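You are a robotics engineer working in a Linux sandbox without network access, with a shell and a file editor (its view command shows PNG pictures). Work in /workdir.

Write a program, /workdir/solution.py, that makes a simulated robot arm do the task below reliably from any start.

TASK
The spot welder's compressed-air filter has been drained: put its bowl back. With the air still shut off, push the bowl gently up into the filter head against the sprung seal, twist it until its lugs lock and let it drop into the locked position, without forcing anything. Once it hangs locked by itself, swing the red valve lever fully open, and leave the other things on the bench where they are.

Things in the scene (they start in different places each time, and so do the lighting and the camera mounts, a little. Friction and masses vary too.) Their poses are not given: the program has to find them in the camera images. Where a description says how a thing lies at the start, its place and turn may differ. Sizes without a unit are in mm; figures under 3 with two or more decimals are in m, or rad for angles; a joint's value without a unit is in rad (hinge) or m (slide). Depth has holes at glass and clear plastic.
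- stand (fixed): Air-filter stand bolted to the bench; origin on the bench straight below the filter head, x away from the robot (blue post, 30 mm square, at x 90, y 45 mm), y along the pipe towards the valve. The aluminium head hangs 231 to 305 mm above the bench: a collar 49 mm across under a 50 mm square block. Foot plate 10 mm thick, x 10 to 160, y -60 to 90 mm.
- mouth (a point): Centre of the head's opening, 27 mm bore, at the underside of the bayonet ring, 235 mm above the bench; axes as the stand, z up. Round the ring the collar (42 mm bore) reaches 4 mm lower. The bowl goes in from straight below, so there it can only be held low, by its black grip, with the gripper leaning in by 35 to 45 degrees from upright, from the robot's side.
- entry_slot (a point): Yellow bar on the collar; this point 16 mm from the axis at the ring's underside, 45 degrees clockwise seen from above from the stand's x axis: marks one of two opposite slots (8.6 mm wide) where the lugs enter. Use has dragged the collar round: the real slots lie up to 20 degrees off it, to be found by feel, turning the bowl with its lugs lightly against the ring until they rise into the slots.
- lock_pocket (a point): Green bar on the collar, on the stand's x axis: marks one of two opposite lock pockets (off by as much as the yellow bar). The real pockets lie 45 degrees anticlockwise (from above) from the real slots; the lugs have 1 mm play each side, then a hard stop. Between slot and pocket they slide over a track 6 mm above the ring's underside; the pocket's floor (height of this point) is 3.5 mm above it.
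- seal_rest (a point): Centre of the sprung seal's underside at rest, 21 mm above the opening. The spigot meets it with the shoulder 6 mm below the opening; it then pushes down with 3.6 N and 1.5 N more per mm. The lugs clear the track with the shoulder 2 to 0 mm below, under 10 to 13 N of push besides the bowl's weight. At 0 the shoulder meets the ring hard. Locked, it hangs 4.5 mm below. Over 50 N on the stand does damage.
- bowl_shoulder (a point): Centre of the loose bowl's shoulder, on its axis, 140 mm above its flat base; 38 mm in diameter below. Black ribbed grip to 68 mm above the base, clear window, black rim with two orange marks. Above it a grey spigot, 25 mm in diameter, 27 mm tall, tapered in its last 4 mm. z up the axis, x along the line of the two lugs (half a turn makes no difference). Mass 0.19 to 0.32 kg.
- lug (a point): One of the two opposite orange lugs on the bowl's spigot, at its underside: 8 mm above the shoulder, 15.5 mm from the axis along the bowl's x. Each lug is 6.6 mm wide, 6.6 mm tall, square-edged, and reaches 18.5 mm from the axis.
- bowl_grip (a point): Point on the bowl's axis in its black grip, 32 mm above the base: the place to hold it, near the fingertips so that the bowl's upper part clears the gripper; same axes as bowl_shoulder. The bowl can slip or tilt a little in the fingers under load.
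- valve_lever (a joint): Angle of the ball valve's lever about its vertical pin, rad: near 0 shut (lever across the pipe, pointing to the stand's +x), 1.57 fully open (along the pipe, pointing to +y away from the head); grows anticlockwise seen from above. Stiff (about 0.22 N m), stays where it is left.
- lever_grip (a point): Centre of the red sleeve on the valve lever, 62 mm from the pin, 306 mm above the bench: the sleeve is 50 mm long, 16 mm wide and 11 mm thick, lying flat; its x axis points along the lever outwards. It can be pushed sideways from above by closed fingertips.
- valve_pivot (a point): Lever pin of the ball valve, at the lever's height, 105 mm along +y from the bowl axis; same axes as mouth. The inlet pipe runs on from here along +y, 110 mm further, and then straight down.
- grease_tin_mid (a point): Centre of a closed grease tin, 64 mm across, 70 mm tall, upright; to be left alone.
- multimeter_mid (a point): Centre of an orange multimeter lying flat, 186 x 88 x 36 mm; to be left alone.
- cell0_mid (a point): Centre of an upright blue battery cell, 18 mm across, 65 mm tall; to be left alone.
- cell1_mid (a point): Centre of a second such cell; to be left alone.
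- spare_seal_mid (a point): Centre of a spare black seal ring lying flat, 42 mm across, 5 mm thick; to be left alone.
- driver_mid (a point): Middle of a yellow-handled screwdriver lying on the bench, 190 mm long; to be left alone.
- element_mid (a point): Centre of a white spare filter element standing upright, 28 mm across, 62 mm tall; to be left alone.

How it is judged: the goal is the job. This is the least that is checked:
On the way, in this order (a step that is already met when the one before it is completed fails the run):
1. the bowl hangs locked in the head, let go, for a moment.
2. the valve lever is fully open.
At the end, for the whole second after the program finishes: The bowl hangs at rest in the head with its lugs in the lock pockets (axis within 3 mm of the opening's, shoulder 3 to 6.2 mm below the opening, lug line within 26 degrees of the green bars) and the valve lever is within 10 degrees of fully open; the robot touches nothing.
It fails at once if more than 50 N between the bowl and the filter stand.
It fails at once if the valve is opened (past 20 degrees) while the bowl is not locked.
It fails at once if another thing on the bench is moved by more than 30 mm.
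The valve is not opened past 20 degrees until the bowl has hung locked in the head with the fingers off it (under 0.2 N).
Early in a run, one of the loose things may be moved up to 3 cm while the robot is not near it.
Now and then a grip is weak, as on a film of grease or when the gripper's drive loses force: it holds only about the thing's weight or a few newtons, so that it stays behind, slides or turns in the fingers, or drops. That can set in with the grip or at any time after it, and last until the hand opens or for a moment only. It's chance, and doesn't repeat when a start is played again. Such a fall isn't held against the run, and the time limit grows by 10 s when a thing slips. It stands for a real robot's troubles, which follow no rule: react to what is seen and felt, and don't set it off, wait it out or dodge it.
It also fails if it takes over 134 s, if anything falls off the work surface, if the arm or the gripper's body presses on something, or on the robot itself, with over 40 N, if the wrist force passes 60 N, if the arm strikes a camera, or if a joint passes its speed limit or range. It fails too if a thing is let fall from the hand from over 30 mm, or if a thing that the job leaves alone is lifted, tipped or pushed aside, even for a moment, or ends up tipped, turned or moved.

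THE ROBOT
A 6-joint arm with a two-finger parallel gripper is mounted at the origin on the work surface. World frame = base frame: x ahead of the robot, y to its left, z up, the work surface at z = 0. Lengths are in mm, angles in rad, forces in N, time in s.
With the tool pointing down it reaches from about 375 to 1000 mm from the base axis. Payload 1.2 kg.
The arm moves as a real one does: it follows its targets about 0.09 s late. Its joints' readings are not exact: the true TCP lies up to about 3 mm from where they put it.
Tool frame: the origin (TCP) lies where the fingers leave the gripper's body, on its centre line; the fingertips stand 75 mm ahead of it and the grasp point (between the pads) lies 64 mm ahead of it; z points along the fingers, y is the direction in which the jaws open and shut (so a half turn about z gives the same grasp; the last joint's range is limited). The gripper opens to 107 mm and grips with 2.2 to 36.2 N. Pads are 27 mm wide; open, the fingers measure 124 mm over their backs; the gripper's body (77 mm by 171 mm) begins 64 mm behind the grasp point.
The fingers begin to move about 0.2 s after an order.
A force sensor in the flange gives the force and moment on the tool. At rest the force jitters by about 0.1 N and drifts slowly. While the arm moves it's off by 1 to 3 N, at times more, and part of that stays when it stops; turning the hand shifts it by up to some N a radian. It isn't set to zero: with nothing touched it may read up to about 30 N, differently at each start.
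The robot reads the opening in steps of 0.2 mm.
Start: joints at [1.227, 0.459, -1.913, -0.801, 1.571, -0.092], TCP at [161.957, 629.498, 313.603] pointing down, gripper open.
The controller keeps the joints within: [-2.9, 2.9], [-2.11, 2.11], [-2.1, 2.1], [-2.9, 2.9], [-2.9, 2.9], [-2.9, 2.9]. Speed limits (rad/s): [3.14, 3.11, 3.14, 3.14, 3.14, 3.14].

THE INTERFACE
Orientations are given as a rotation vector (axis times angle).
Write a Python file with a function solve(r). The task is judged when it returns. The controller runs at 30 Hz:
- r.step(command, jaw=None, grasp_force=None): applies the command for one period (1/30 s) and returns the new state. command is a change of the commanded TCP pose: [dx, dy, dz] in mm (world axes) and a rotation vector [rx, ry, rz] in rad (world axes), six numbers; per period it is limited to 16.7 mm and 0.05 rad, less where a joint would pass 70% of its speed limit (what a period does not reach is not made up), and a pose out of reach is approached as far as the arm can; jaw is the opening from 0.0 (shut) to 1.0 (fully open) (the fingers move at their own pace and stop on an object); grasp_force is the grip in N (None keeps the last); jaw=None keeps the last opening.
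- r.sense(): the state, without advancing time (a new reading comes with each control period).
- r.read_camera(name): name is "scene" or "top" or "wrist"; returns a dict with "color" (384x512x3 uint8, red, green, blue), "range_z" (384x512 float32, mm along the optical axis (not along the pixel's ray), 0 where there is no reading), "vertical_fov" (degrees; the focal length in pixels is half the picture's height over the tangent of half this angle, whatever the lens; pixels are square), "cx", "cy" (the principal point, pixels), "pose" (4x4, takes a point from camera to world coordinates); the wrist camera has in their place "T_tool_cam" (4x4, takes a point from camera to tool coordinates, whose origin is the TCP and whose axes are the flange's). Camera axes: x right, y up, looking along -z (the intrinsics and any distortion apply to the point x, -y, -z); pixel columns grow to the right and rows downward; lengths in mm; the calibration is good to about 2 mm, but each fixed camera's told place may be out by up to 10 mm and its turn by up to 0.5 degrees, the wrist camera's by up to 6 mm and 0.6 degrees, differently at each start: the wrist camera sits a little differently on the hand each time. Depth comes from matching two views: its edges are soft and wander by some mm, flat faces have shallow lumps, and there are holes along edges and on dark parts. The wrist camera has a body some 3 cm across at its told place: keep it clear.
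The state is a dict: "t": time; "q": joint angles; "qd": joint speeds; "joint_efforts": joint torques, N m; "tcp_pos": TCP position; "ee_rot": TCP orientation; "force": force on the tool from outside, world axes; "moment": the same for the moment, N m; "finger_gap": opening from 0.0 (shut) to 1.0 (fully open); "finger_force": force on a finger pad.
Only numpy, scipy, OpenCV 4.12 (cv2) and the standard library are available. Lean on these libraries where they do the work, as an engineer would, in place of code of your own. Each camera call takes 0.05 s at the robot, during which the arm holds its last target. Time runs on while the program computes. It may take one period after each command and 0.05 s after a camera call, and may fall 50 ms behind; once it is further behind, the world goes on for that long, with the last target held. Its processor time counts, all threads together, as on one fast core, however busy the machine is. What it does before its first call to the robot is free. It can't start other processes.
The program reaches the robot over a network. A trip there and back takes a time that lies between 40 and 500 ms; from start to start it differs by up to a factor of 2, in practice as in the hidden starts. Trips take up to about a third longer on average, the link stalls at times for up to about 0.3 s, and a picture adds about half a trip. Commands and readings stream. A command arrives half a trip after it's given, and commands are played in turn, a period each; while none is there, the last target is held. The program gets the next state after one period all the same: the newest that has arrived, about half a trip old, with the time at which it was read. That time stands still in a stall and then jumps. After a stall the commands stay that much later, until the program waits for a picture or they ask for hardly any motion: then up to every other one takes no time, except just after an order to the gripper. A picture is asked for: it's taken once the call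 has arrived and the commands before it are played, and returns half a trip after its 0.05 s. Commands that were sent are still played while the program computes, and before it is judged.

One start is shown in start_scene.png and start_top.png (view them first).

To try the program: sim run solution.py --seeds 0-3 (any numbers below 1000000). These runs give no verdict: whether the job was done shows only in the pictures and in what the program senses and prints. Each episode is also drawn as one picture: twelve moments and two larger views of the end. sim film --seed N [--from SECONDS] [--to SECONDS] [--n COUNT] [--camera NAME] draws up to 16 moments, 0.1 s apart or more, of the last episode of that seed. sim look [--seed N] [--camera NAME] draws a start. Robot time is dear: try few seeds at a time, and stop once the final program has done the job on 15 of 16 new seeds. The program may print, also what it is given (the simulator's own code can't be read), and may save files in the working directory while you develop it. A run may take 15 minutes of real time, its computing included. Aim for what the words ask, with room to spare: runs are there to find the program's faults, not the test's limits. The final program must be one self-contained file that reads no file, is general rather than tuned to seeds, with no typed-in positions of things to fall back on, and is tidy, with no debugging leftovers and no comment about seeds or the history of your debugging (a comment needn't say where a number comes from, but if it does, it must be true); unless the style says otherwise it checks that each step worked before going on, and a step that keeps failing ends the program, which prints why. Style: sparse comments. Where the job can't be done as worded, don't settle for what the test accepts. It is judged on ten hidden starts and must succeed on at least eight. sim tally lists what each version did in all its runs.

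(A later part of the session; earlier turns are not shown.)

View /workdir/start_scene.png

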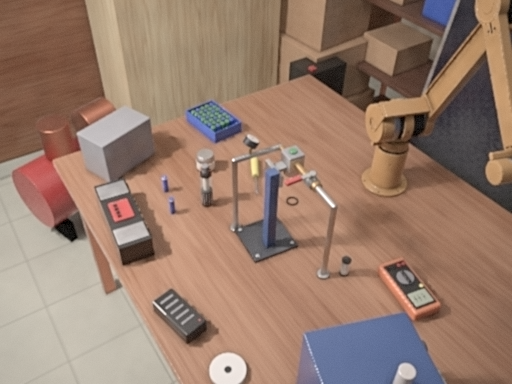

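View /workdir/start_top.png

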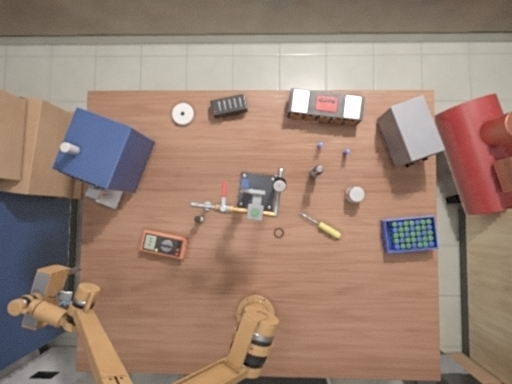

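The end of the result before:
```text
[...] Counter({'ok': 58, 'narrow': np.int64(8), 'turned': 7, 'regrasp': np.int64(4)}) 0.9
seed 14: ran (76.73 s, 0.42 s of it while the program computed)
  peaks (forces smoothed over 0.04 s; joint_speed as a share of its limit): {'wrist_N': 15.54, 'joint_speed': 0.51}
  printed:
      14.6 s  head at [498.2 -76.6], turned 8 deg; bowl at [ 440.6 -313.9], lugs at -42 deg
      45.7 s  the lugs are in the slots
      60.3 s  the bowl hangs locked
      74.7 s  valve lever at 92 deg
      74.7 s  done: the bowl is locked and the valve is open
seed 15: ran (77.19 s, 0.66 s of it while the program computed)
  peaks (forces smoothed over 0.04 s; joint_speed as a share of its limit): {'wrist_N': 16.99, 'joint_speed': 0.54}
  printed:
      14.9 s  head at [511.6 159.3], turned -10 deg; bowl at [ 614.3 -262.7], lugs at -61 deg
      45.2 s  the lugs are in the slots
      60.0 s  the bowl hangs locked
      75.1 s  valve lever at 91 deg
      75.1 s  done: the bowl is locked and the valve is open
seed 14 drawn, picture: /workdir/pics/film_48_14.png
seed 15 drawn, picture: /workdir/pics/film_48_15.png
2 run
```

```bash
cd /workdir && wc -l solution.py && md5sum solution.py && sim run solution.py --seeds 100-107 > run_a.txt 2>&1; cat run_a.txt
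```

```bash
cd /workdir && sed -n 1,420p solution.py
```

```bash
cd /workdir && sed -n 421,900p solution.py
```

```text
1170 solution.py
3cf1b2567c96892b930402e9c2b77f9f  solution.py
seed 100: ran (75.08 s, 0.28 s of it while the program computed)
  peaks (forces smoothed over 0.04 s; joint_speed as a share of its limit): {'wrist_N': 15.49, 'joint_speed': 0.54}
  printed:
      14.3 s  head at [554.5 -25.8], turned -11 deg; bowl at [ 642.1 -157.7], lugs at -27 deg
      43.5 s  the lugs are in the slots
      58.1 s  the bowl hangs locked
      73.0 s  valve lever at 91 deg
      73.0 s  done: the bowl is locked and the valve is open
seed 101: ran (15.8 s, 0.55 s of it while the program computed)
  peaks (forces smoothed over 0.04 s; joint_speed as a share of its limit): {'wrist_N': 2.12, 'joint_speed': 0.51}
  printed:
      13.4 s  head at [527.8  53.2], turned 2 deg; bowl at [ 518.  -286.5], lugs at -43 deg
      13.4 s  stopped: there is no free way to grasp the bowl and carry it to the head
seed 102: ran (90.57 s, 0.42 s of it while the program computed)
  peaks (forces smoothed over 0.04 s; joint_speed as a share of its limit): {'wrist_N': 17.65, 'joint_speed': 0.52}
  printed:
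      17.1 s  head at [532.4  71.3], turned -4 deg; bowl at [ 436.6 -496.2], lugs at -61 deg
      31.3 s  the bowl has slid in the fingers: taking a new grip
      60.8 s  the lugs are in the slots
      75.2 s  the bowl hangs locked
      88.7 s  valve lever at 91 deg
      88.7 s  done: the bowl is locked and the valve is open
seed 103: ran (15.67 s, 0.53 s of it while the program computed)
  peaks (forces smoothed over 0.04 s; joint_speed as a share of its limit): {'wrist_N': 2.12, 'joint_speed': 0.51}
  printed:
      13.3 s  head at [502.7 -36.9], turned 8 deg; bowl at [ 513.1 -338.8], lugs at -67 deg
      13.3 s  stopped: there is no free way to grasp the bowl and carry it to the head
seed 104: ran (131.02 s, 0.82 s of it while the program computed)
  peaks (forces smoothed over 0.04 s; joint_speed as a share of its limit): {'wrist_N': 23.16, 'joint_speed': 0.54}
  printed:
      13.6 s  head at [522.3  48.6], turned -8 deg; bowl at [ 489.5 -303.3], lugs at -69 deg
      20.4 s  the bowl had to be turned on the bench: taking a new grip
      32.0 s  head at [522.2  48.9], turned -8 deg; bowl at [ 486.3 -299.1], lugs at -23 deg
      60.5 s  the lugs are in the slots
      70.3 s  the lugs did not catch: taking a new grip
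     102.0 s  the lugs are in the slots
     115.8 s  the bowl hangs locked
     129.1 s  valve lever at 90 deg
     129.1 s  done: the bowl is locked and the valve is open
seed 105: ran (71.22 s, 0.41 s of it while the program computed)
  peaks (forces smoothed over 0.04 s; joint_speed as a share of its limit): {'wrist_N': 15.13, 'joint_speed': 0.53}
  printed:
      13.8 s  head at [530.9 150.1], turned 0 deg; bowl at [ 508.  -404.2], lugs at -51 deg
      42.6 s  the lugs are in the slots
      56.0 s  the bowl hangs locked
      69.3 s  valve lever at 91 deg
      69.3 s  done: the bowl is locked and the valve is open
seed 106: ran (106.82 s, 1.26 s of it while the program computed)
  peaks (forces smoothed over 0.04 s; joint_speed as a share of its limit): {'wrist_N': 16.52, 'joint_speed': 0.56}
  printed:
      13.9 s  head at [505.3 -24.6], turned -1 deg; bowl at [ 631.1 -272.3], lugs at -61 deg
      20.6 s  the bowl has slid in the fingers: taking a new grip
      32.2 s  head at [505.5 -24.6], turned -2 deg; bowl at [ 631.3 -272.9], lugs at -62 deg
      39.0 s  the bowl had to be turned on the bench: taking a new grip
      50.8 s  head at [505.3 -24.6], turned -1 deg; bowl at [ 630.5 -272.8], lugs at 88 deg
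      76.0 s  the lugs are in the slots
      90.5 s  the bowl hangs locked
     104.9 s  valve lever at 92 deg
     104.9 s  done: the bowl is locked and the valve is open
seed 107: ran (76.28 s, 0.71 s of it while the program computed)
  peaks (forces smoothed over 0.04 s; joint_speed as a share of its limit): {'wrist_N': 19.52, 'joint_speed': 0.51}
  printed:
      14.8 s  head at [482.7 -57.3], turned 5 deg; bowl at [ 506.2 -484.3], lugs at -32 deg
      44.4 s  the lugs are in the slots
      58.4 s  the bowl hangs locked
      74.3 s  valve lever at 91 deg
      74.3 s  done: the bowl is locked and the valve is open
seed 100 drawn, picture: /workdir/pics/film_56_100.png
seed 101 drawn, picture: /workdir/pics/film_56_101.png
seed 102 drawn, picture: /workdir/pics/film_56_102.png
seed 103 drawn, picture: /workdir/pics/film_56_103.png
seed 104 drawn, picture: /workdir/pics/film_56_104.png
seed 105 drawn, picture: /workdir/pics/film_56_105.png
seed 106 drawn, picture: /workdir/pics/film_56_106.png
seed 107 drawn, picture: /workdir/pics/film_56_107.png
8 run
```

```text
"""Refit the air-filter bowl in its bayonet head, then open the ball valve.

The top camera finds things roughly and the wrist camera exactly; slots, seal and pockets are found by feel.
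A "hold" is (x, y, z, azimuth): where the base of a properly gripped bowl is, and where the hand leans to.
"""
from collections import deque
from itertools import product

import cv2
import numpy as np
from scipy.ndimage import map_coordinates
from scipy.optimize import least_squares
from scipy.spatial import cKDTree
from scipy.spatial.transform import Rotation

DEG = np.pi / 180
DT = 1 / 30
UP = np.array([0., 0., 1.])

# Arm geometry.
SHOULDER_Z, UPPER_ARM, FOREARM, WRIST_LINK, WRIST_OFFSET, HAND = 263.58, 518.4, 379.15, 153.79, 59.96, 142.69
FLANGE = np.array([[0., -1, 0], [0, 0, -1], [1, 0, 0]])
JOINT_LIMITS = np.array([2.86, 2.08, 2.088, 2.86, 2.86, 2.86])
FLIPPED = np.array([0.45, 0.05, -1.35, 2.6, -1.57, 0.])
CAMERA_AT = np.array([70.5, 20.3, -83.1])
FULL_GAP, FULL_GRIP = 107., 36.2

# Bowl and head; bowl heights are above its base.
GRIP_Z, SHOULDER, LUG_TOP, SPIGOT_EDGE, BOWL_TOP, BOWL_R = 32., 140., 154.6, 163., 167., 19.
MOUTH_Z, CAP_Z, CAP_R, LEVER_Z = 235., 307.5, 12., 306.
# Turns of the lug line; the search for the slots starts this far from the stand's x axis.
SEARCH_FROM, SEARCH_SPAN, ON_TRACK_TURN, LOCK_TURN = -69 * DEG, 48 * DEG, 14 * DEG, 45 * DEG
NEAR_BENCH, LIFT_Z, CARRY_Z, UNDER_Z = 15., 24., 86., 59.
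LEAN = 45 * DEG
PICK_GAP, LIGHT_PUSH, BOWL_WEIGHT = 66., 6.5, 2.5
# Heights of the bowl above where its spigot first touches the seal, and how far the arm's
# height readings fall below the truth when the hand leans sideways instead of outwards.
IN_POCKET, ON_TRACK, OVER_TRACK, SIDE_DRIFT = 1.5, 4., 5.1, 1.3


class Failure(Exception):
    """The job cannot go on."""


class Setback(Exception):
    """The bowl has to be put down and picked up afresh."""


def rz(a):
    c, s = np.cos(a), np.sin(a)
    return np.array([[c, -s, 0], [s, c, 0], [0, 0, 1]])


def ry(a):
    c, s = np.cos(a), np.sin(a)
    return np.array([[c, 0, s], [0, 1, 0], [-s, 0, c]])


def rotmat(v):
    return cv2.Rodrigues(np.asarray(v, float))[0]


def rotvec(R):
    return Rotation.from_matrix(R).as_rotvec()


def heading(a):
    return np.array([np.cos(a), np.sin(a), 0.])


def bearing(p):
    return np.arctan2(p[1], p[0])


def wrap(a, period=2 * np.pi):
    return (a + period / 2) % period - period / 2


def at_height(p, z):
    return np.array([p[0], p[1], z])


# ---------------------------------------------------------------- kinematics

def tool(azimuth, lean):
    """Fingers leaning from straight down towards the azimuth, wrist camera underneath."""
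    return rz(azimuth) @ ry(np.pi - lean)


def forward(q):
    pitch = np.cumsum([q[1], -q[2], q[3]])
    links = np.array([UPPER_ARM, FOREARM, WRIST_LINK])
    R = rz(q[0]) @ ry(pitch[2]) @ rz(q[4]) @ ry(-q[5]) @ FLANGE
    wrist = rz(q[0]) @ [links @ np.sin(pitch), WRIST_OFFSET, SHOULDER_Z + links @ np.cos(pitch)]
    return wrist + HAND * R[:, 2], R


def inverse(p, R):
    """Joint angles with the wrist flipped (fifth joint negative)."""
    wrist = p - HAND * R[:, 2]
    reach = np.sqrt(max(wrist[0] ** 2 + wrist[1] ** 2 - WRIST_OFFSET ** 2, 1.))
    q1 = bearing(wrist) - np.arctan2(WRIST_OFFSET, reach)
    M = rz(-q1) @ R @ FLANGE.T
    pitch = np.arctan2(-M[2, 1], M[0, 1]) % (2 * np.pi)
    x, z = reach - WRIST_LINK * np.sin(pitch), wrist[2] - SHOULDER_Z - WRIST_LINK * np.cos(pitch)
    bend = np.arccos(np.clip((x * x + z * z - UPPER_ARM ** 2 - FOREARM ** 2) / (2 * UPPER_ARM * FOREARM), -1, 1))
    q2 = np.arctan2(x, z) - np.arctan2(FOREARM * np.sin(bend), UPPER_ARM + FOREARM * np.cos(bend))
    return np.array([q1, q2, -bend, pitch - q2 - bend, -np.arccos(M[1, 1]), -np.arctan2(-M[1, 2], -M[1, 0])])


def reachable(p, R):
    q = inverse(p, R)
    return bool(np.all(abs(q) < JOINT_LIMITS) and q[2] < -0.35 and q[4] < -0.35)


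def hold_pose(hold):
    R = tool(hold[3], LEAN)
    # The bowl's axis passes far enough out on the pads to clear the lump on the gripper's back.
    return hold[:3] + GRIP_Z * UP - 64 * R[:, 2] - 4.6 * heading(hold[3]), R


def along(waypoints, step=18.):
    """Evenly spaced holds on the straight legs between waypoints."""
    points = [waypoints[0]]
    for a, b in zip(waypoints, waypoints[1:]):
        points += list(np.linspace(a, b, int(np.linalg.norm((b - a) * [1, 1, 1, 170]) / step) + 2)[1:])
    return points


# ---------------------------------------------------------------- clearance

def rod(a, b, radius):
    n = int(np.linalg.norm(np.subtract(b, a)) / 9) + 2
    return np.c_[np.linspace(a, b, n), np.full(n, radius)]


def stand_spheres(origin, yaw):
    parts = [rod((0, -68, 280), (0, 212, 280), 9), rod((0, 212, 280), (0, 212, 0), 9),
             rod((0, -68, 280), (148, -68, 280), 9), rod((148, -68, 280), (148, -68, 0), 9),
             rod((0, 85, 280), (0, 125, 280), 16), rod((0, 105, 303), (82, 105, 303), 11),
             rod((95, -68, 326), (96, -68, 327), 23), rod((90, 45, 0), (90, 45, 285), 21),
             rod((25, 0, 270), (66, 0, 270), 18), rod((66, -20, 270), (66, 50, 270), 18),
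             rod((0, 0, 298), (0, 0, 300), 13)]
    parts += [rod((x, y, 263), (x, y, 303), 2) for x, y in product((-23, 0, 23), repeat=2)]
    parts += [rod(23 * heading(a) + 233 * UP, 23 * heading(a) + 260 * UP, 2) for a in np.arange(12) * 30 * DEG]
    spheres = np.vstack(parts)
    spheres[:, :3] = spheres[:, :3] @ rz(yaw).T + at_height(origin, 0)
    return spheres


def to_segment(points, a, b):
    d, v = np.subtract(b, a), points - a
    return np.linalg.norm(v - np.clip(v @ d / (d @ d), 0, 1)[:, None] * d, axis=1)


def to_cylinder(points, centre, axis, half_length, radius):
    axial = (points - centre) @ axis
    radial = np.linalg.norm(points - centre - axial[:, None] * axis, axis=1)
    return np.hypot(np.maximum(abs(axial) - half_length, 0), np.maximum(radial - radius, 0))


def to_box(points, half_sizes, centre):
    return np.linalg.norm(np.maximum(abs(points - centre) - half_sizes, 0), axis=1)


def clearance(p, R, spheres, gap=PICK_GAP):
    """Least distance from the hand, wrist and forearm to spheres (x, y, z, radius)."""
    spheres = spheres[np.linalg.norm(spheres[:, :3] - p, axis=1) < 360]
    if not len(spheres):
        return 99.
    q = inverse(p, R)
    world, local = spheres[:, :3], (spheres[:, :3] - p) @ R
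    wrist, side = p - HAND * R[:, 2], rz(q[0])[:, 1]
    hinge = wrist - WRIST_LINK * (rz(q[0]) @ ry(q[1] - q[2] + q[3]))[:, 2]
    elbow = hinge - FOREARM * (rz(q[0]) @ ry(q[1] - q[2]))[:, 2]
    distance = np.min([
        to_box(local, (23, 86, 49), (0, 0, -57)),
        to_box(np.c_[local[:, 0], abs(local[:, 1]), local[:, 2]], (14, 5, 42), (0, gap / 2 + 4, 33)),
        to_segment(local, (-38, 0, -18), (-30, 0, -35)) - 16,
        np.linalg.norm(local - CAMERA_AT, axis=1) - 22,
        to_segment(local, (0, 0, -110), (0, 0, -170)) - 23,
        to_segment(world, hinge, wrist) - 24,
        to_cylinder(world, hinge - 49 * side, side, 64, 31),
        to_segment(world, hinge - 50 * side, elbow - 50 * side) - 24], axis=0)
    return (distance - spheres[:, 3]).min()


def route_clearance(waypoints, spheres, need, sink=None):
    """Least clearance on a route of holds; gives up as soon as it is under what is needed.

    With `sink` the bowl is in the hand and has to stay clear even if it slides down that far."""
    holds = along(waypoints)
    poses = [hold_pose(h) for h in holds]
    if not all(reachable(*pose) for pose in poses):
        return -99.
    least = 99.
    for hold, pose in zip(holds, poses):
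        least = min(least, clearance(*pose, spheres))
        if sink is not None:
            bottom, top = hold[2] - sink, hold[2] + SPIGOT_EDGE
            to_bowl = to_cylinder(spheres[:, :3], at_height(hold, (bottom + top) / 2), UP, (top - bottom) / 2, BOWL_R)
            least = min(least, (to_bowl - spheres[:, 3]).min())
        if least < need:
            break
    return least


# ---------------------------------------------------------------- vision

class View:
    """One picture; `mount` is the wrist camera's correction (shift, turn)."""

    def __init__(self, shot, state=None, mount=None):
        self.shot, self.state, self.mount = shot, state, mount
        self.rgb, self.depth = shot["color"], shot["range_z"]
        self.hue, self.sat, self.val = cv2.split(cv2.cvtColor(self.rgb, cv2.COLOR_RGB2HSV))
        self.focal = self.rgb.shape[0] / 2 / np.tan(shot["vertical_fov"] * DEG / 2)
        self.centre = np.array([shot["cx"], shot["cy"]])

    def camera(self, mount=None):
        if self.state is None:
            return self.shot["pose"][:3, 3], self.shot["pose"][:3, :3]
        mount = self.mount if mount is None else mount
        T, R = self.shot["T_tool_cam"], rotmat(self.state["ee_rot"])
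        return self.state["tcp_pos"] + R @ (T[:3, 3] + mount[:3]), R @ T[:3, :3] @ rotmat(mount[3:])

    def project(self, points, mount=None):
        """Column, row and depth of world points."""
        origin, R = self.camera(mount)
        c = (points - origin) @ R * [1, -1, -1]
        return np.concatenate([self.centre + self.focal * c[..., :2] / c[..., 2:], c[..., 2:]], axis=-1)

    def unproject(self, u, v, depth):
        origin, R = self.camera()
        rays = np.stack([(u - self.centre[0]) / self.focal, (self.centre[1] - v) / self.focal, -np.ones_like(u)], -1)
        return origin + (rays * np.asarray(depth)[..., None]) @ R.T

    def cloud(self):
        v, u = np.indices(self.depth.shape)
        return self.unproject(u, v, np.where(self.depth > 0, self.depth, np.nan))

    def sample(self, image, points):
        uv = self.project(points)
        return map_coordinates(image.astype(np.float32), [uv[..., 1], uv[..., 0]], order=1)

    def green(self, saturation):
        return (self.hue > 40) & (self.hue < 92) & (self.sat > saturation)

    def red(self):
        return ((self.hue < 6) | (self.hue > 170)) & (self.sat > 90)

    def smooth(self):
        """Pixels away from depth edges."""
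        return cv2.morphologyEx(self.depth, cv2.MORPH_GRADIENT, np.ones((3, 3))) < 0.04 * self.depth


def blobs(mask, least=1):
    """Connected regions, largest first."""
    _, labels, stats, _ = cv2.connectedComponentsWithStats(mask.astype(np.uint8))
    areas = stats[1:, cv2.CC_STAT_AREA]
    return [labels == i + 1 for i in np.argsort(-areas) if areas[i] >= least]


def flat_distance(points, p):
    return np.linalg.norm(points[..., :2] - p[:2], axis=-1)


def on_bench(points):
    return (points[..., 0] > 200) & (points[..., 0] < 850) & (abs(points[..., 1]) < 600)


def rough_stand(top):
    """The head's green cap, and the turn at which the stand's model covers most of the high points."""
    points = top.cloud()
    high = on_bench(points) & (abs(points[..., 2] - 295) < 40)
    greenness = cv2.blur(top.rgb.astype(np.float32) @ np.float32([-1, 1.5, -0.5]), (5, 5))
    greenness[~(high & top.green(25))] = 0
    for cap in blobs(greenness > greenness.max() / 2, 4):
        head = at_height(np.median(points[cap], axis=0), CAP_Z)
        near = points[high & (flat_distance(points, head) < 230)] - head
        model = stand_spheres(np.zeros(3), 0)
        tree = cKDTree(model[model[:, 2] > 260, :2])
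        yaws = bearing(head) + np.arange(-60, 61, 2) * DEG
        misfit = [np.minimum(tree.query((near @ rz(yaw))[:, :2])[0], 30).mean() for yaw in yaws]
        if min(misfit) < 16:
            return head, yaws[np.argmin(misfit)]
    return None


def rough_bowl(top, head):
    """The one slim, free-standing thing of the bowl's height."""
    points = top.cloud()
    found = []
    for blob in blobs(on_bench(points) & (points[..., 2] > 100), 8):
        part = points[blob]
        height = np.percentile(part[:, 2], 85)
        centre = np.median(part[part[:, 2] > height - 15], axis=0)
        if len(part) < 200 and abs(height - BOWL_TOP) < 30 and flat_distance(centre, head) > 60:
            rise = points[..., 2][flat_distance(points, centre) < 45].max() - height
            found.append((abs(height - BOWL_TOP) + rise - min(len(part), 50), at_height(centre, BOWL_TOP)))
    return min(found, key=lambda f: f[0])[1] if found else None


def see_cap(view, near):
    """Column, row and depth of the middle of the head's green cap, from its outline."""
    points = view.cloud()
    found = blobs(view.green(35) & (flat_distance(points, near) < 45) & (points[..., 2] > CAP_Z - 15), 100)
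    if not found:
        return None
    v, u = np.nonzero(found[0])
    depth = np.median(view.depth[found[0]]) + 4
    rough = view.unproject(u.mean(), v.mean(), depth)
    spokes = np.array([heading(a) for a in np.arange(72) * 5 * DEG])
    radii = np.arange(4, 24, 0.1)
    probes = rough + spokes[:, None] * radii[:, None]
    # Greenness relative to brightness is much the same in shade and in light, and nil in shadows on the block.
    profile = view.sample(view.rgb @ np.float32([-0.5, 1, -0.5]) / (view.val + 60.), probes)
    inside, outside = np.percentile(profile[:, radii < 10], 20), np.median(profile[:, radii > 18])
    edge = np.argmax((profile < outside + 0.4 * (inside - outside)) & (radii > 9), axis=1)
    outline = view.project(probes[np.arange(len(spokes)), edge])[:, :2].astype(np.float32)
    hull = cv2.moments(cv2.convexHull(outline))
    width = np.ptp(outline[:, 0]) * depth / view.focal
    if abs(width - 2 * CAP_R) > 3:
        return None
    return np.array([hull["m10"] / hull["m00"], hull["m01"] / hull["m00"], depth + 1])


def rough_spigot(view, near):
    points = view.cloud()
    tops = blobs((flat_distance(points, near) < 60) & (abs(points[..., 2] - BOWL_TOP) < 9) & (view.sat < 70), 60)
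    return np.median(points[tops[0]], axis=0) if tops else None


def see_spigot(view, centre):
    """Column, row and depth of the spigot's top, seen from above: a grey disc in a black ring."""
    depth = view.project(centre)[2]
    centre = view.unproject(*view.project(centre)[:2], depth + 4)
    spokes = np.array([heading(a) for a in np.arange(72) * 5 * DEG])
    radii = np.arange(8, 17, 0.2)
    grey = view.rgb[..., 2]
    for _ in range(2):
        profile = view.sample(grey, centre + spokes[:, None] * radii[:, None])
        edge = radii[2:-2][np.argmax(profile[:, :-4] - profile[:, 4:], axis=1)]
        fit = least_squares(lambda c: spokes[:, :2] @ c[:2] + c[2] - edge, [0, 0, 12.5], loss="cauchy", f_scale=0.3)
        centre[:2] += fit.x[:2]
    if abs(fit.x[2] - 12.3) > 1.5 or np.median(abs(fit.fun)) > 0.5:
        return None
    return view.project(centre)


def lug_angle(views, axis):
    """Direction of the line through the two orange lugs."""
    angles = np.arange(180) * DEG
    patch = np.array([(s * r, t, 0) for s in (-1, 1) for r in (14, 15, 16, 17) for t in np.arange(-3.5, 3.6)])
    points = np.array([patch @ rz(a).T for a in angles]) + at_height(axis, LUG_TOP)
    score = sum(v.sample(v.rgb[..., 0].astype(int) - v.rgb[..., 2], points).mean(axis=1) for v in views)
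    weight = np.maximum(score - (score.max() + np.median(score)) / 2, 0)
    return np.angle(weight @ np.exp(2j * angles)) / 2


def see_grip(view, hold):
    """Base height, forward offset and forward tilt of the bowl between the fingers, or None."""
    local = (view.cloud()[view.smooth()] - at_height(hold, 0)) @ rz(hold[3])
    strip = local[(abs(local[:, 1]) < 7) & (abs(local[:, 0] + BOWL_R) < 30)
                  & (local[:, 2] > NEAR_BENCH - 2) & (local[:, 2] < hold[2] + 62)]
    if len(strip) < 120:
        return None
    strip = strip[np.argsort(strip[:, 2])]
    runs = np.split(strip, np.nonzero(strip[4:, 2] - strip[:-4, 2] > 4)[0] + 2)
    runs = [run for run in runs if len(run) > 100 and np.ptp(run[:, 2]) > 25]
    if not runs:
        return None
    strip = runs[0][runs[0][:, 2] < runs[0][0, 2] + 52]
    fit = least_squares(lambda x: x[0] * (strip[:, 2] - hold[2] - GRIP_Z) + x[1] - BOWL_R - strip[:, 0],
                        [0., np.median(strip[:, 0]) + BOWL_R], loss="soft_l1")
    return np.percentile(strip[abs(fit.fun) < max(3, np.median(abs(fit.fun))), 2], 0.5), fit.x[1], fit.x[0]


def see_lever(view, pivot, yaw):
    """The valve lever's angle, from the top face of its red sleeve."""
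    points = view.cloud()[view.red() & view.smooth()]
    points = points[(abs(points[:, 2] - LEVER_Z - 4) < 10) & (abs(flat_distance(points, pivot) - 62) < 32)]
    if len(points) < 60:
        return None
    points = points[points[:, 2] > np.percentile(points[:, 2], 70) - 1.5]
    return np.percentile(wrap(bearing((points - pivot).T) - yaw), [10, 90]).mean()


def adjust(sightings, heights):
    """Fit the landmarks and the wrist camera's mounting error to sightings (view, landmark number, pixel)."""
    def residuals(x):
        marks = x[6:].reshape(-1, 3)
        seen = [(view.project(marks[i], x[:6]) - pixel) / [0.5, 0.5, 2] for view, i, pixel in sightings]
        return np.r_[np.ravel(seen), x[:3] / 3, x[3:6] / 0.005, (marks[:, 2] - heights) / 1.5]

    start = {i: view.unproject(*pixel) for view, i, pixel in sightings}
    fit = least_squares(residuals, np.r_[np.zeros(6), np.ravel([start[i] for i in range(len(heights))])],
                        x_scale="jac")
    return fit.x[:6], fit.x[6:].reshape(-1, 3), abs(fit.fun).max()


def pipe_yaw(views, head, rough):
    """The stand's turn, from the top of the pipe that runs through the head."""
    points = np.vstack([v.cloud()[v.smooth()] for v in views])
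    local = (points - head) @ rz(rough)
    local = local[(abs(local[:, 0]) < 35) & (local[:, 1] > 35) & (local[:, 1] < 200) & (abs(local[:, 2] + 26) < 9)]
    if len(local) < 200:
        return rough

    def off_surface(x):
        across = (local @ rz(x[0]))[:, 0]
        return np.hypot(across, local[:, 2] + CAP_Z - 280) - np.where(abs(local[:, 1] - 105) < 31, 14, 7.5)

    return rough + least_squares(off_surface, [0.], loss="cauchy").x[0]


def tall_spheres(top, head, yaw, bowl):
    """Tall things beyond the robot, other than the stand and the bowl."""
    points = top.cloud()[::3, ::3].reshape(-1, 3)
    points = points[(points[:, 2] > 110) & (points[:, 0] > 350) & (flat_distance(points, head) < 950)]
```

```text
    if bowl is not None:
        points = points[flat_distance(points, bowl) > 50]
    points = points[to_box(((points - head) @ rz(yaw))[:, :2], (90, 150), (70, 65)) > 35]
    return np.c_[points, np.full(len(points), 8.)]


def clutter_spheres(clouds, bowl, stand):
    """Things on the bench as columns of spheres, without the bowl and the stand."""
    points = np.vstack(clouds)
    points = points[(points[:, 2] > 24) & (points[:, 2] < 200) & (flat_distance(points, bowl) > 32)
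                    & ((flat_distance(points, bowl) < 420) | (flat_distance(points, stand) < 320))
                    & (np.hypot(points[:, 0], points[:, 1]) > 200)]
    cells, index, count = np.unique(np.round(points[:, :2] / 10), axis=0, return_inverse=True, return_counts=True)
    height = np.zeros(len(cells))
    np.maximum.at(height, index.ravel(), points[:, 2])
    columns = np.c_[cells * 10, height - 4, np.full(len(cells), 4.)][count >= 2]
    return np.vstack([columns, columns * [1, 1, 0.6, 1]])


# ---------------------------------------------------------------- motion

def timing(path, speed=350., turn=1.2, ramp=0.35):
    """One parameter value per period for path(0..1) -> pose, with speed in mm/s and turn in rad/s."""
    knots = np.linspace(0, 1, 41)
    poses = [path(k) for k in knots]
    legs = [max(np.linalg.norm(b[0] - a[0]) / speed, np.linalg.norm(rotvec(b[1] @ a[1].T)) / turn, 1e-5)
            for a, b in zip(poses, poses[1:])]
    times = np.cumsum([0] + legs)
    n = int((times[-1] + ramp) / DT) + 1
    pace = np.minimum(np.minimum(np.arange(1, n + 1), np.arange(n, 0, -1)), ramp / DT)
    return np.interp(np.cumsum(pace) / pace.sum() * times[-1], times, knots)


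class Arm:
    """Keeps the commanded pose and streams motions to the robot."""

    def __init__(self, robot):
        self.robot = robot
        self.state = robot.sense()
        self.mount = np.zeros(6)
        self.history, self.stale = [self.state], 0
        self.obstacles = np.zeros((0, 4))
        self.adopt_pose()

    def adopt_pose(self):
        self.p, self.R = self.state["tcp_pos"].copy(), rotmat(self.state["ee_rot"])

    def send(self, p, R, **gripper):
        self.state = self.robot.step(np.r_[p - self.p, rotvec(R @ self.R.T)], **gripper)
        self.p, self.R = p, R
        self.stale += 1
        if self.state["t"] > self.history[-1]["t"]:
            self.history.append(self.state)
            self.stale = 0

    def stalled(self):
        return self.stale > 2

    def wait(self, seconds, **gripper):
        for _ in range(max(round(seconds / DT), 1)):
            self.send(self.p, self.R, **gripper)

    def settle(self, seconds=0.15):
        """Wait until the readings are from after the last command."""
        start = self.state["t"]
        for _ in range(90):
            self.wait(DT)
            recent = [s for s in self.history[-20:] if s["t"] >= self.state["t"] - seconds]
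            spread = np.ptp([np.r_[s["tcp_pos"], 150 * s["q"][3:]] for s in recent], axis=0).max()
            if self.state["t"] > start + 0.45 + seconds and len(recent) > 2 and spread < 0.15:
                return

    def follow(self, path, **pace):
        for k in timing(path, **pace):
            self.send(*path(k))

    def line(self, p, R, **pace):
        p0, R0 = self.p, self.R
        turn = rotvec(R @ R0.T)
        self.follow(lambda k: (p0 + k * (p - p0), rotmat(k * turn) @ R0), **pace)

    def way_to(self, p, R):
        """A free path in joint space, arching over the obstacles where needed, or None."""
        q0, q1 = inverse(self.p, self.R), inverse(p, R)
        for arch in (0, 0.06, 0.12, 0.2, 0.3):
            def path(k):
                return forward(q0 + k * (q1 - q0) - [0, arch * (1 - (2 * k - 1) ** 4), 0, 0, 0, 0])

            if all(clearance(*path(k), self.obstacles, FULL_GAP) > 14 for k in np.linspace(0.05, 0.95, 16)):
                return path
        return None

    def travel(self, p, R):
        path = self.way_to(p, R) if reachable(p, R) else None
        if path is None:
            raise Failure("no free way to the next pose")
        self.follow(path)

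    def flip_wrist(self):
        """With the wrist as it starts, the elbow cannot fold enough to lean in low so near the base."""
        q0 = self.state["q"]
        crossing = q0[4] / (q0[4] - FLIPPED[4])
        pitch0, pitch1 = (q[1] - q[2] + q[3] for q in (q0, FLIPPED))

        def path(k):
            # The hand's pitch stands still while the fifth joint passes its singularity.
            q = q0 + k * (FLIPPED - q0)
            share = np.interp(k, [0, crossing - 0.08, crossing + 0.08, 1], [0, 0.5, 0.5, 1])
            q[3] = pitch0 + share * (pitch1 - pitch0) - q[1] + q[2]
            return forward(q)

        self.follow(path, speed=450., turn=1.35)
        self.settle()
        self.adopt_pose()
        if self.state["q"][4] > -0.5:
            raise Failure("the wrist did not turn over")

    def picture(self, name="wrist"):
        if name != "wrist":
            return View(self.robot.read_camera(name))
        self.wait(0.3)
        shot = self.robot.read_camera(name)
        self.wait(2 * DT)
        return View(shot, self.state, self.mount)

    def look(self, target, azimuths, lean, distance, slant):
        """Picture of the target along a ray `slant` from straight down, or as near to that as is free."""
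        options = sorted(product((0, -30, 40, 80, 120), azimuths, np.arange(0, 0.65, 0.05)),
                         key=lambda o: abs(o[0]) / 100 + abs(o[1] - azimuths[0]) + 3 * o[2])
        for farther, azimuth, extra in options:
            R = tool(azimuth, lean + extra)
            p = target - (distance + farther) * tool(azimuth, max(slant, lean + extra - 0.17))[:, 2] - R @ CAMERA_AT
            if not reachable(p, R):
                continue
            path = clearance(p, R, self.obstacles, FULL_GAP) > 22 and self.way_to(p, R)
            if path:
                self.follow(path)
                return self.picture()
        raise Failure("no free place to look from")


# ---------------------------------------------------------------- planning

def hold_at(p, z, azimuth):
    return np.array([p[0], p[1], z, azimuth])


def shifted(hold, back=0., up=0., direction=None):
    return hold + np.r_[up * UP - back * heading(hold[3] if direction is None else direction), 0]


def pick_route(grasp):
    return [shifted(grasp, 85, 175), shifted(grasp, 60, 60), grasp]


def turning_range(head, yaw, stand):
    """The last unbroken run of gripper azimuths, from the stand's x axis, that are free with the bowl in the head."""
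    free = []
    for psi in np.arange(110, -11, -5) * DEG:
        if route_clearance([hold_at(head, z, yaw + psi) for z in (76, 88)], stand, 5) >= 5:
            free.insert(0, psi)
        elif len(free) > 7:
            break
        else:
            free = []
    return free


def carry_route(start, under, spheres):
    """From over the bench to under the head: straight if it can be, otherwise by a via point."""
    entries = [[shifted(under, 62, CARRY_Z - UNDER_Z, d), shifted(under, 62, 0, d), under]
               for d in under[3] + np.array([35, 0, 70, -35]) * DEG]
    entries = [entry for entry in entries if route_clearance(entry, spheres, 7, 0) >= 7]
    for sink, entry in product((60, 0), entries):
        middle = (start + entry[0]) / 2
        bases = middle, np.r_[start[:3], under[3]], np.r_[middle[:3], under[3]], np.r_[middle[:3], start[3]]
        for inwards, base in product((0, 50, -50, 100, -100), bases):
            via = shifted(base, inwards, direction=bearing(base))
            if route_clearance([start, via, entry[0]], spheres, 12, sink) >= 12:
                return [start, via] + entry
    return None


def plan_fitting(bowl, lug, head, yaw, stand, clutter):
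    """A grasp from which the bowl can be carried in and turned: (grasp, route, free azimuths at the head).

    `lug` is the turn that separates the lugs from where the search for the slots begins."""
    spheres = np.vstack([stand, clutter])
    free = turning_range(head, yaw, stand)
    for span in (SEARCH_SPAN, SEARCH_SPAN / 2):
        starts = [psi for psi in free if psi + span + ON_TRACK_TURN <= free[-1]]
        for psi in sorted(starts, key=lambda a: abs(a - 9 * DEG)):
            azimuth = bearing(bowl) + wrap(lug + psi - bearing(bowl), np.pi)
            for side in (0, -np.sign(azimuth - bearing(bowl))):
                grasp = hold_at(bowl, 0, azimuth + side * np.pi)
                lifted = shifted(grasp, up=CARRY_Z)
                if route_clearance(pick_route(grasp) + [lifted], spheres, 10) >= 10:
                    route = carry_route(lifted, hold_at(head, UNDER_Z, yaw + psi), spheres)
                    if route:
                        return grasp, route, (yaw + free[0], yaw + free[-1])
    return None


def exit_route(low, yaw, spheres):
    """From a hold with the fingers open round the bowl, back and up."""
    azimuths = [low[3], *sorted(yaw + np.arange(20, 96, 15) * DEG, key=lambda a: abs(a - low[3]))]
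    for (back, rise), azimuth, unturn in product(((165, 230), (85, 230), (85, 175)), azimuths, (0, 0.6)):
        turned = hold_at(low, low[2], azimuth)
        away = shifted(turned, back, 0 if low[2] > UNDER_Z else 60)
        route = [low, turned, away, shifted(turned, back, rise) - [0, 0, 0, unturn * (azimuth - bearing(low))]]
        if route_clearance(route, spheres, 5) >= 5:
            return route
    return None


def plan_turn(bowl, lug, head, yaw, stand, clutter):
    """A grasp, at the top of the grip to clear things near by, and a turn after which the bowl can be fitted."""
    spheres = np.vstack([stand, clutter])
    grasps = {a: hold_at(bowl, 28, bearing(bowl) + a * DEG) for a in sorted(range(-105, 106, 15), key=abs)}
    grasps = {a: grasp for a, grasp in grasps.items() if route_clearance(pick_route(grasp), spheres, 10) >= 10}
    for turn in (45, -45, 30, -30, 60, -60, 15, -15, 75, -75, 90, -90):
        routes = ([shifted(grasp, up=LIFT_Z), shifted(grasps[a + turn], up=LIFT_Z)]
                  for a, grasp in grasps.items() if a + turn in grasps)
        route = next((route for route in routes if route_clearance(route, spheres, 10) >= 10), None)
        if route and plan_fitting(bowl, lug + turn * DEG, head, yaw, stand, clutter):
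            return shifted(route[0], up=-LIFT_Z), route[1]
    raise Failure("there is no free way to grasp the bowl and carry it to the head")


# ---------------------------------------------------------------- the job

class Job:
    def __init__(self, robot):
        self.arm = Arm(robot)
        self.hold, self.route, self.carrying = None, None, False
        self.search_from = self.gripped_for = SEARCH_FROM
        self.trim, self.recent = np.zeros(3), deque(maxlen=24)
        self.zero, self.sag = np.zeros(3), np.zeros(3)
        self.sight_bias, self.offset_bias = 2., 0.5

    def say(self, text):
        print(f"{self.arm.state['t']:6.1f} s  {text}")

    def run(self):
        self.survey()
        held = False
        for _ in range(5):
            try:
                if not held:
                    self.fetch()
                self.carry()
                self.fit()
                break
            except Setback as reason:
                self.say(f"{reason}: taking a new grip")
                self.carrying = False
                held = self.recover()
        else:
            raise Failure("the bowl could not be fitted in five tries")
        self.say("the bowl hangs locked")
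        self.withdraw()
        self.open_valve()

    # Looking

    def survey(self):
        arm = self.arm
        for _ in range(3):
            top = arm.picture("top")
            stand = rough_stand(top)
            if stand:
                break
        else:
            raise Failure("the filter stand is not seen")
        head, yaw = stand
        self.bowl = self.first_place = rough_bowl(top, head)
        self.tall = tall_spheres(top, head, yaw, self.bowl)
        arm.obstacles = np.vstack([stand_spheres(head, yaw), self.tall])
        arm.flip_wrist()
        self.cap_sightings = []
        for side, lean in ((-0.55, 0.55), (0.75, 0.7), (0.1, 0.5), (-0.2, 0.7)):
            view = arm.look(head, [bearing(head) + side], lean, 225, lean + 0.22)
            pixel = see_cap(view, head)
            if pixel is not None:
                self.cap_sightings.append((view, 0, pixel))
            if len(self.cap_sightings) == 2:
                break
        else:
            raise Failure("the filter head is not seen from close by")
        self.head, self.yaw, self.rough_head, self.top = head, yaw, head, top
        self.find_bowl()

    def find_bowl(self):
        """Two views from above, which also calibrate the wrist camera and fix the head's position."""
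        arm, sightings = self.arm, []
        for sign in (1, -1, 1, -1, 1):
            if self.bowl is None:
                arm.travel(*forward(FLIPPED))
                arm.settle()
                self.bowl = rough_bowl(arm.picture("top"), self.head)
            if self.bowl is None:
                continue
            view = arm.look(self.bowl, bearing(self.bowl) + sign * np.array([0.85, 0.6, 0.35, 0.1]), 0.12, 220, 0)
            self.bowl = rough_spigot(view, self.bowl)
            pixel = None if self.bowl is None else see_spigot(view, self.bowl)
            if pixel is not None:
                sightings = sightings[-1:] + [(view, 1, pixel)]
            if len(sightings) == 2 and pixel is not None:
                mount, marks, misfit = adjust(self.cap_sightings + sightings, np.array([CAP_Z, SPIGOT_EDGE]))
                if misfit < 4:
                    break
        else:
            raise Failure("the bowl is not seen standing on the bench")
        arm.mount[:], (self.head, self.bowl) = mount, marks
        views = [s[0] for s in self.cap_sightings + sightings]
        self.yaw = pipe_yaw(views[:2], self.head, self.yaw)
        self.lug = lug_angle(views[2:], self.bowl)
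        self.stand = stand_spheres(self.head, self.yaw)
        arm.obstacles = self.fixtures = np.vstack([self.stand, self.tall])
        points = np.vstack([v.cloud()[v.smooth() & (v.depth > 190)] for v in views[:2]]
                           + [self.top.cloud()[self.top.smooth()] + self.head - self.rough_head])
        if self.first_place is not None:
            points = points[flat_distance(points, self.first_place + self.head - self.rough_head) > 38]
        points = [points] + [v.cloud()[v.smooth() & (v.depth > 190)] for v in views[2:]]
        self.clutter = clutter_spheres(points, self.bowl, self.head)
        self.say(f"head at {self.head[:2].round(1)}, turned {self.yaw / DEG:.0f} deg; "
                 f"bowl at {self.bowl[:2].round(1)}, lugs at {self.lug / DEG:.0f} deg")

    def check_grip(self, fresh=False):
        seen = see_grip(self.arm.picture(), self.hold)
        if seen is None or abs(seen[1]) > 5 or abs(seen[2]) > 3 * DEG:
            raise Setback("the bowl is not upright in the fingers")
        bias = seen[0] - self.height()
        if abs(bias - self.sight_bias) > (4.5 if fresh else 2.5):
            raise Setback("the bowl has slid in the fingers")
        self.sight_bias, self.offset_bias = bias, np.clip(seen[1], -1, 1.5)

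    def seen_height(self):
        seen = see_grip(self.arm.picture(), self.hold)
        return -np.inf if seen is None else seen[0] - self.sight_bias

    # Moving with the bowl

    def set_hold(self, hold):
        """Command a hold. In the head, trim away the arm's give under load, which its own servo leaves."""
        if self.carrying and max(s["finger_force"] for s in self.arm.history[-8:]) < FULL_GRIP / 3:
            raise Setback("the grip has lost its force")
        self.hold = hold
        self.recent.append(hold[:3])
        if not self.in_head():
            self.trim -= self.trim.clip(-0.3, 0.3)
        elif not self.arm.stalled():
            at, slack = self.measured()[:3], np.array([0.3, 0.3, 0.08])
            error = at.clip(np.min(self.recent, axis=0) - slack, np.max(self.recent, axis=0) + slack) - at
            self.trim = (self.trim + error.clip(-2, 2) * 1.1 * DT).clip(-5, 5)
        self.arm.send(*hold_pose(hold + np.r_[self.trim, 0]))

    def in_head(self):
        return flat_distance(self.hold, self.head) < 12 and self.hold[2] > MOUTH_Z - LUG_TOP + 5.5

    def move(self, *waypoints, **pace):
        holds = np.array([self.hold, *waypoints])
        lengths = np.cumsum(np.r_[0, np.linalg.norm(np.diff(holds, axis=0) * [1, 1, 1, 170], axis=1) + 1e-6])

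        def hold(k):
            return np.array([np.interp(k * lengths[-1], lengths, column) for column in holds.T])

        for k in timing(lambda k: hold_pose(hold(k)), **pace):
            self.set_hold(hold(k))

    def move_to(self, z=None, azimuth=None, **pace):
        self.move(hold_at(self.hold, self.hold[2] if z is None else z, self.hold[3] if azimuth is None else azimuth),
                  **pace)

    def rest(self, seconds):
        for _ in range(round(seconds / DT)):
            self.set_hold(self.hold)

    def measured(self):
        """The hold according to the joint readings, taken at the bowl's shoulder."""
        R = rotmat(self.arm.state["ee_rot"])
        p0, R0 = hold_pose(np.zeros(4))
        shoulder = self.arm.state["tcp_pos"] + R @ R0.T @ (SHOULDER * UP - p0)
        return np.r_[shoulder - SHOULDER * UP + self.sag, self.hold[3] + wrap(bearing(R[:, 2]) - self.hold[3])]

    def height(self):
        return self.measured()[2]

    def reading(self, key, samples=2):
        return np.mean([s[key] for s in self.arm.history[-samples:]], axis=0)

    def tare(self):
        self.arm.settle()
        self.zero = self.reading("force", 5)

    def push(self, samples=2):
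        """Upward push on the head, besides the bowl's weight."""
        return self.zero[2] - self.reading("force", samples)[2]

    def creep(self, z, speed, limit, yielding=False):
        """Go straight up or down to z; stop, and return True, when the push passes the limit."""
        arm, sign, arrived = self.arm, np.sign(z - self.hold[2]), None
        while sign * (self.push() - limit) < 0:
            step = np.zeros(4)
            if not arm.stalled():
                step[2] = np.clip(z - self.hold[2], -speed * DT, speed * DT)
                if yielding:
                    aside = (self.reading("force", 4) - self.zero)[:2]
                    step[:2] = (aside - aside.clip(-2, 2)).clip(-6, 6) * 0.2 * DT
            self.set_hold(self.hold + step)
            if abs(z - self.hold[2]) < 1e-6:
                arrived = arrived or arm.state["t"]
                if abs(self.height() - z) < 0.3 or arm.state["t"] > arrived + 2:
                    return False
        self.set_hold(hold_at(self.hold, self.height(), self.hold[3]))
        return True

    def grip(self, gap):
        """Open to the gap, or close on the bowl if it is 0."""
        arm = self.arm
        arm.wait(0.3, jaw=gap / FULL_GAP, grasp_force=FULL_GRIP)
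        for _ in range(75):
            arm.wait(DT)
            gaps = [s["finger_gap"] * FULL_GAP for s in arm.history[-4:]]
            if np.ptp(gaps) < 0.3 and (abs(gaps[-1] - gap) < 3 or gap == 0 and gaps[-1] < 45):
                break
        if gap > 0 and gaps[-1] < gap - 5:
            raise Failure("the fingers do not open")
        return abs(gaps[-1] - 2 * BOWL_R) < 3

    # Fetching

    def spheres(self):
        return np.vstack([self.stand, self.clutter])

    def fetch(self):
        surroundings = self.head, self.yaw, self.stand, self.clutter
        plan = plan_fitting(self.bowl, self.lug - self.search_from, *surroundings)
        if plan is None:
            self.route = None
            grasp, turned = plan_turn(self.bowl, self.lug - self.search_from, *surroundings)
            self.pick(grasp)
            self.move(turned, turn=0.7)
            raise Setback("the bowl had to be turned on the bench")
        grasp, self.route, self.azimuths = plan
        self.gripped_for = self.search_from
        self.pick(grasp)

    def pick(self, grasp):
        arm, (high, near, _) = self.arm, pick_route(grasp)
        arm.obstacles = np.vstack([self.fixtures, rod(at_height(self.bowl, 0), at_height(self.bowl, 150), BOWL_R)])
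        arm.wait(DT, jaw=PICK_GAP / FULL_GAP)
        arm.travel(*hold_pose(high))
        arm.obstacles, self.hold = self.fixtures, high
        self.move(near, speed=250.)
        self.move(grasp, speed=120.)
        if not self.grip(0):
            raise Setback("the fingers did not close on the bowl")
        self.move_to(grasp[2] + LIFT_Z, speed=60.)

    def carry(self):
        self.carrying = True
        self.check_grip(fresh=True)
        self.move(*self.route[:-1], speed=170., turn=0.8, ramp=0.5)
        self.check_grip()
        self.move(self.route[-1], speed=90.)

    def recover(self):
        """Stand the bowl on the bench and let go. True if it is then in the hand again, ready to be carried in."""
        if flat_distance(self.hold, self.head) < 12 and self.hold[2] > UNDER_Z:
            if self.creep(min(MOUTH_Z - LUG_TOP - 3, self.hold[2] - 1), 8., -14.):
                raise Failure("the bowl is stuck in the head")
            self.move_to(UNDER_Z, speed=50.)
        standing = self.put_down()
        self.grip(PICK_GAP)
        if standing and self.route and self.near_head() and self.regrip():
            return True
        self.bowl = at_height(self.hold, BOWL_TOP) if standing else None
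        self.withdraw()
        self.find_bowl()
```

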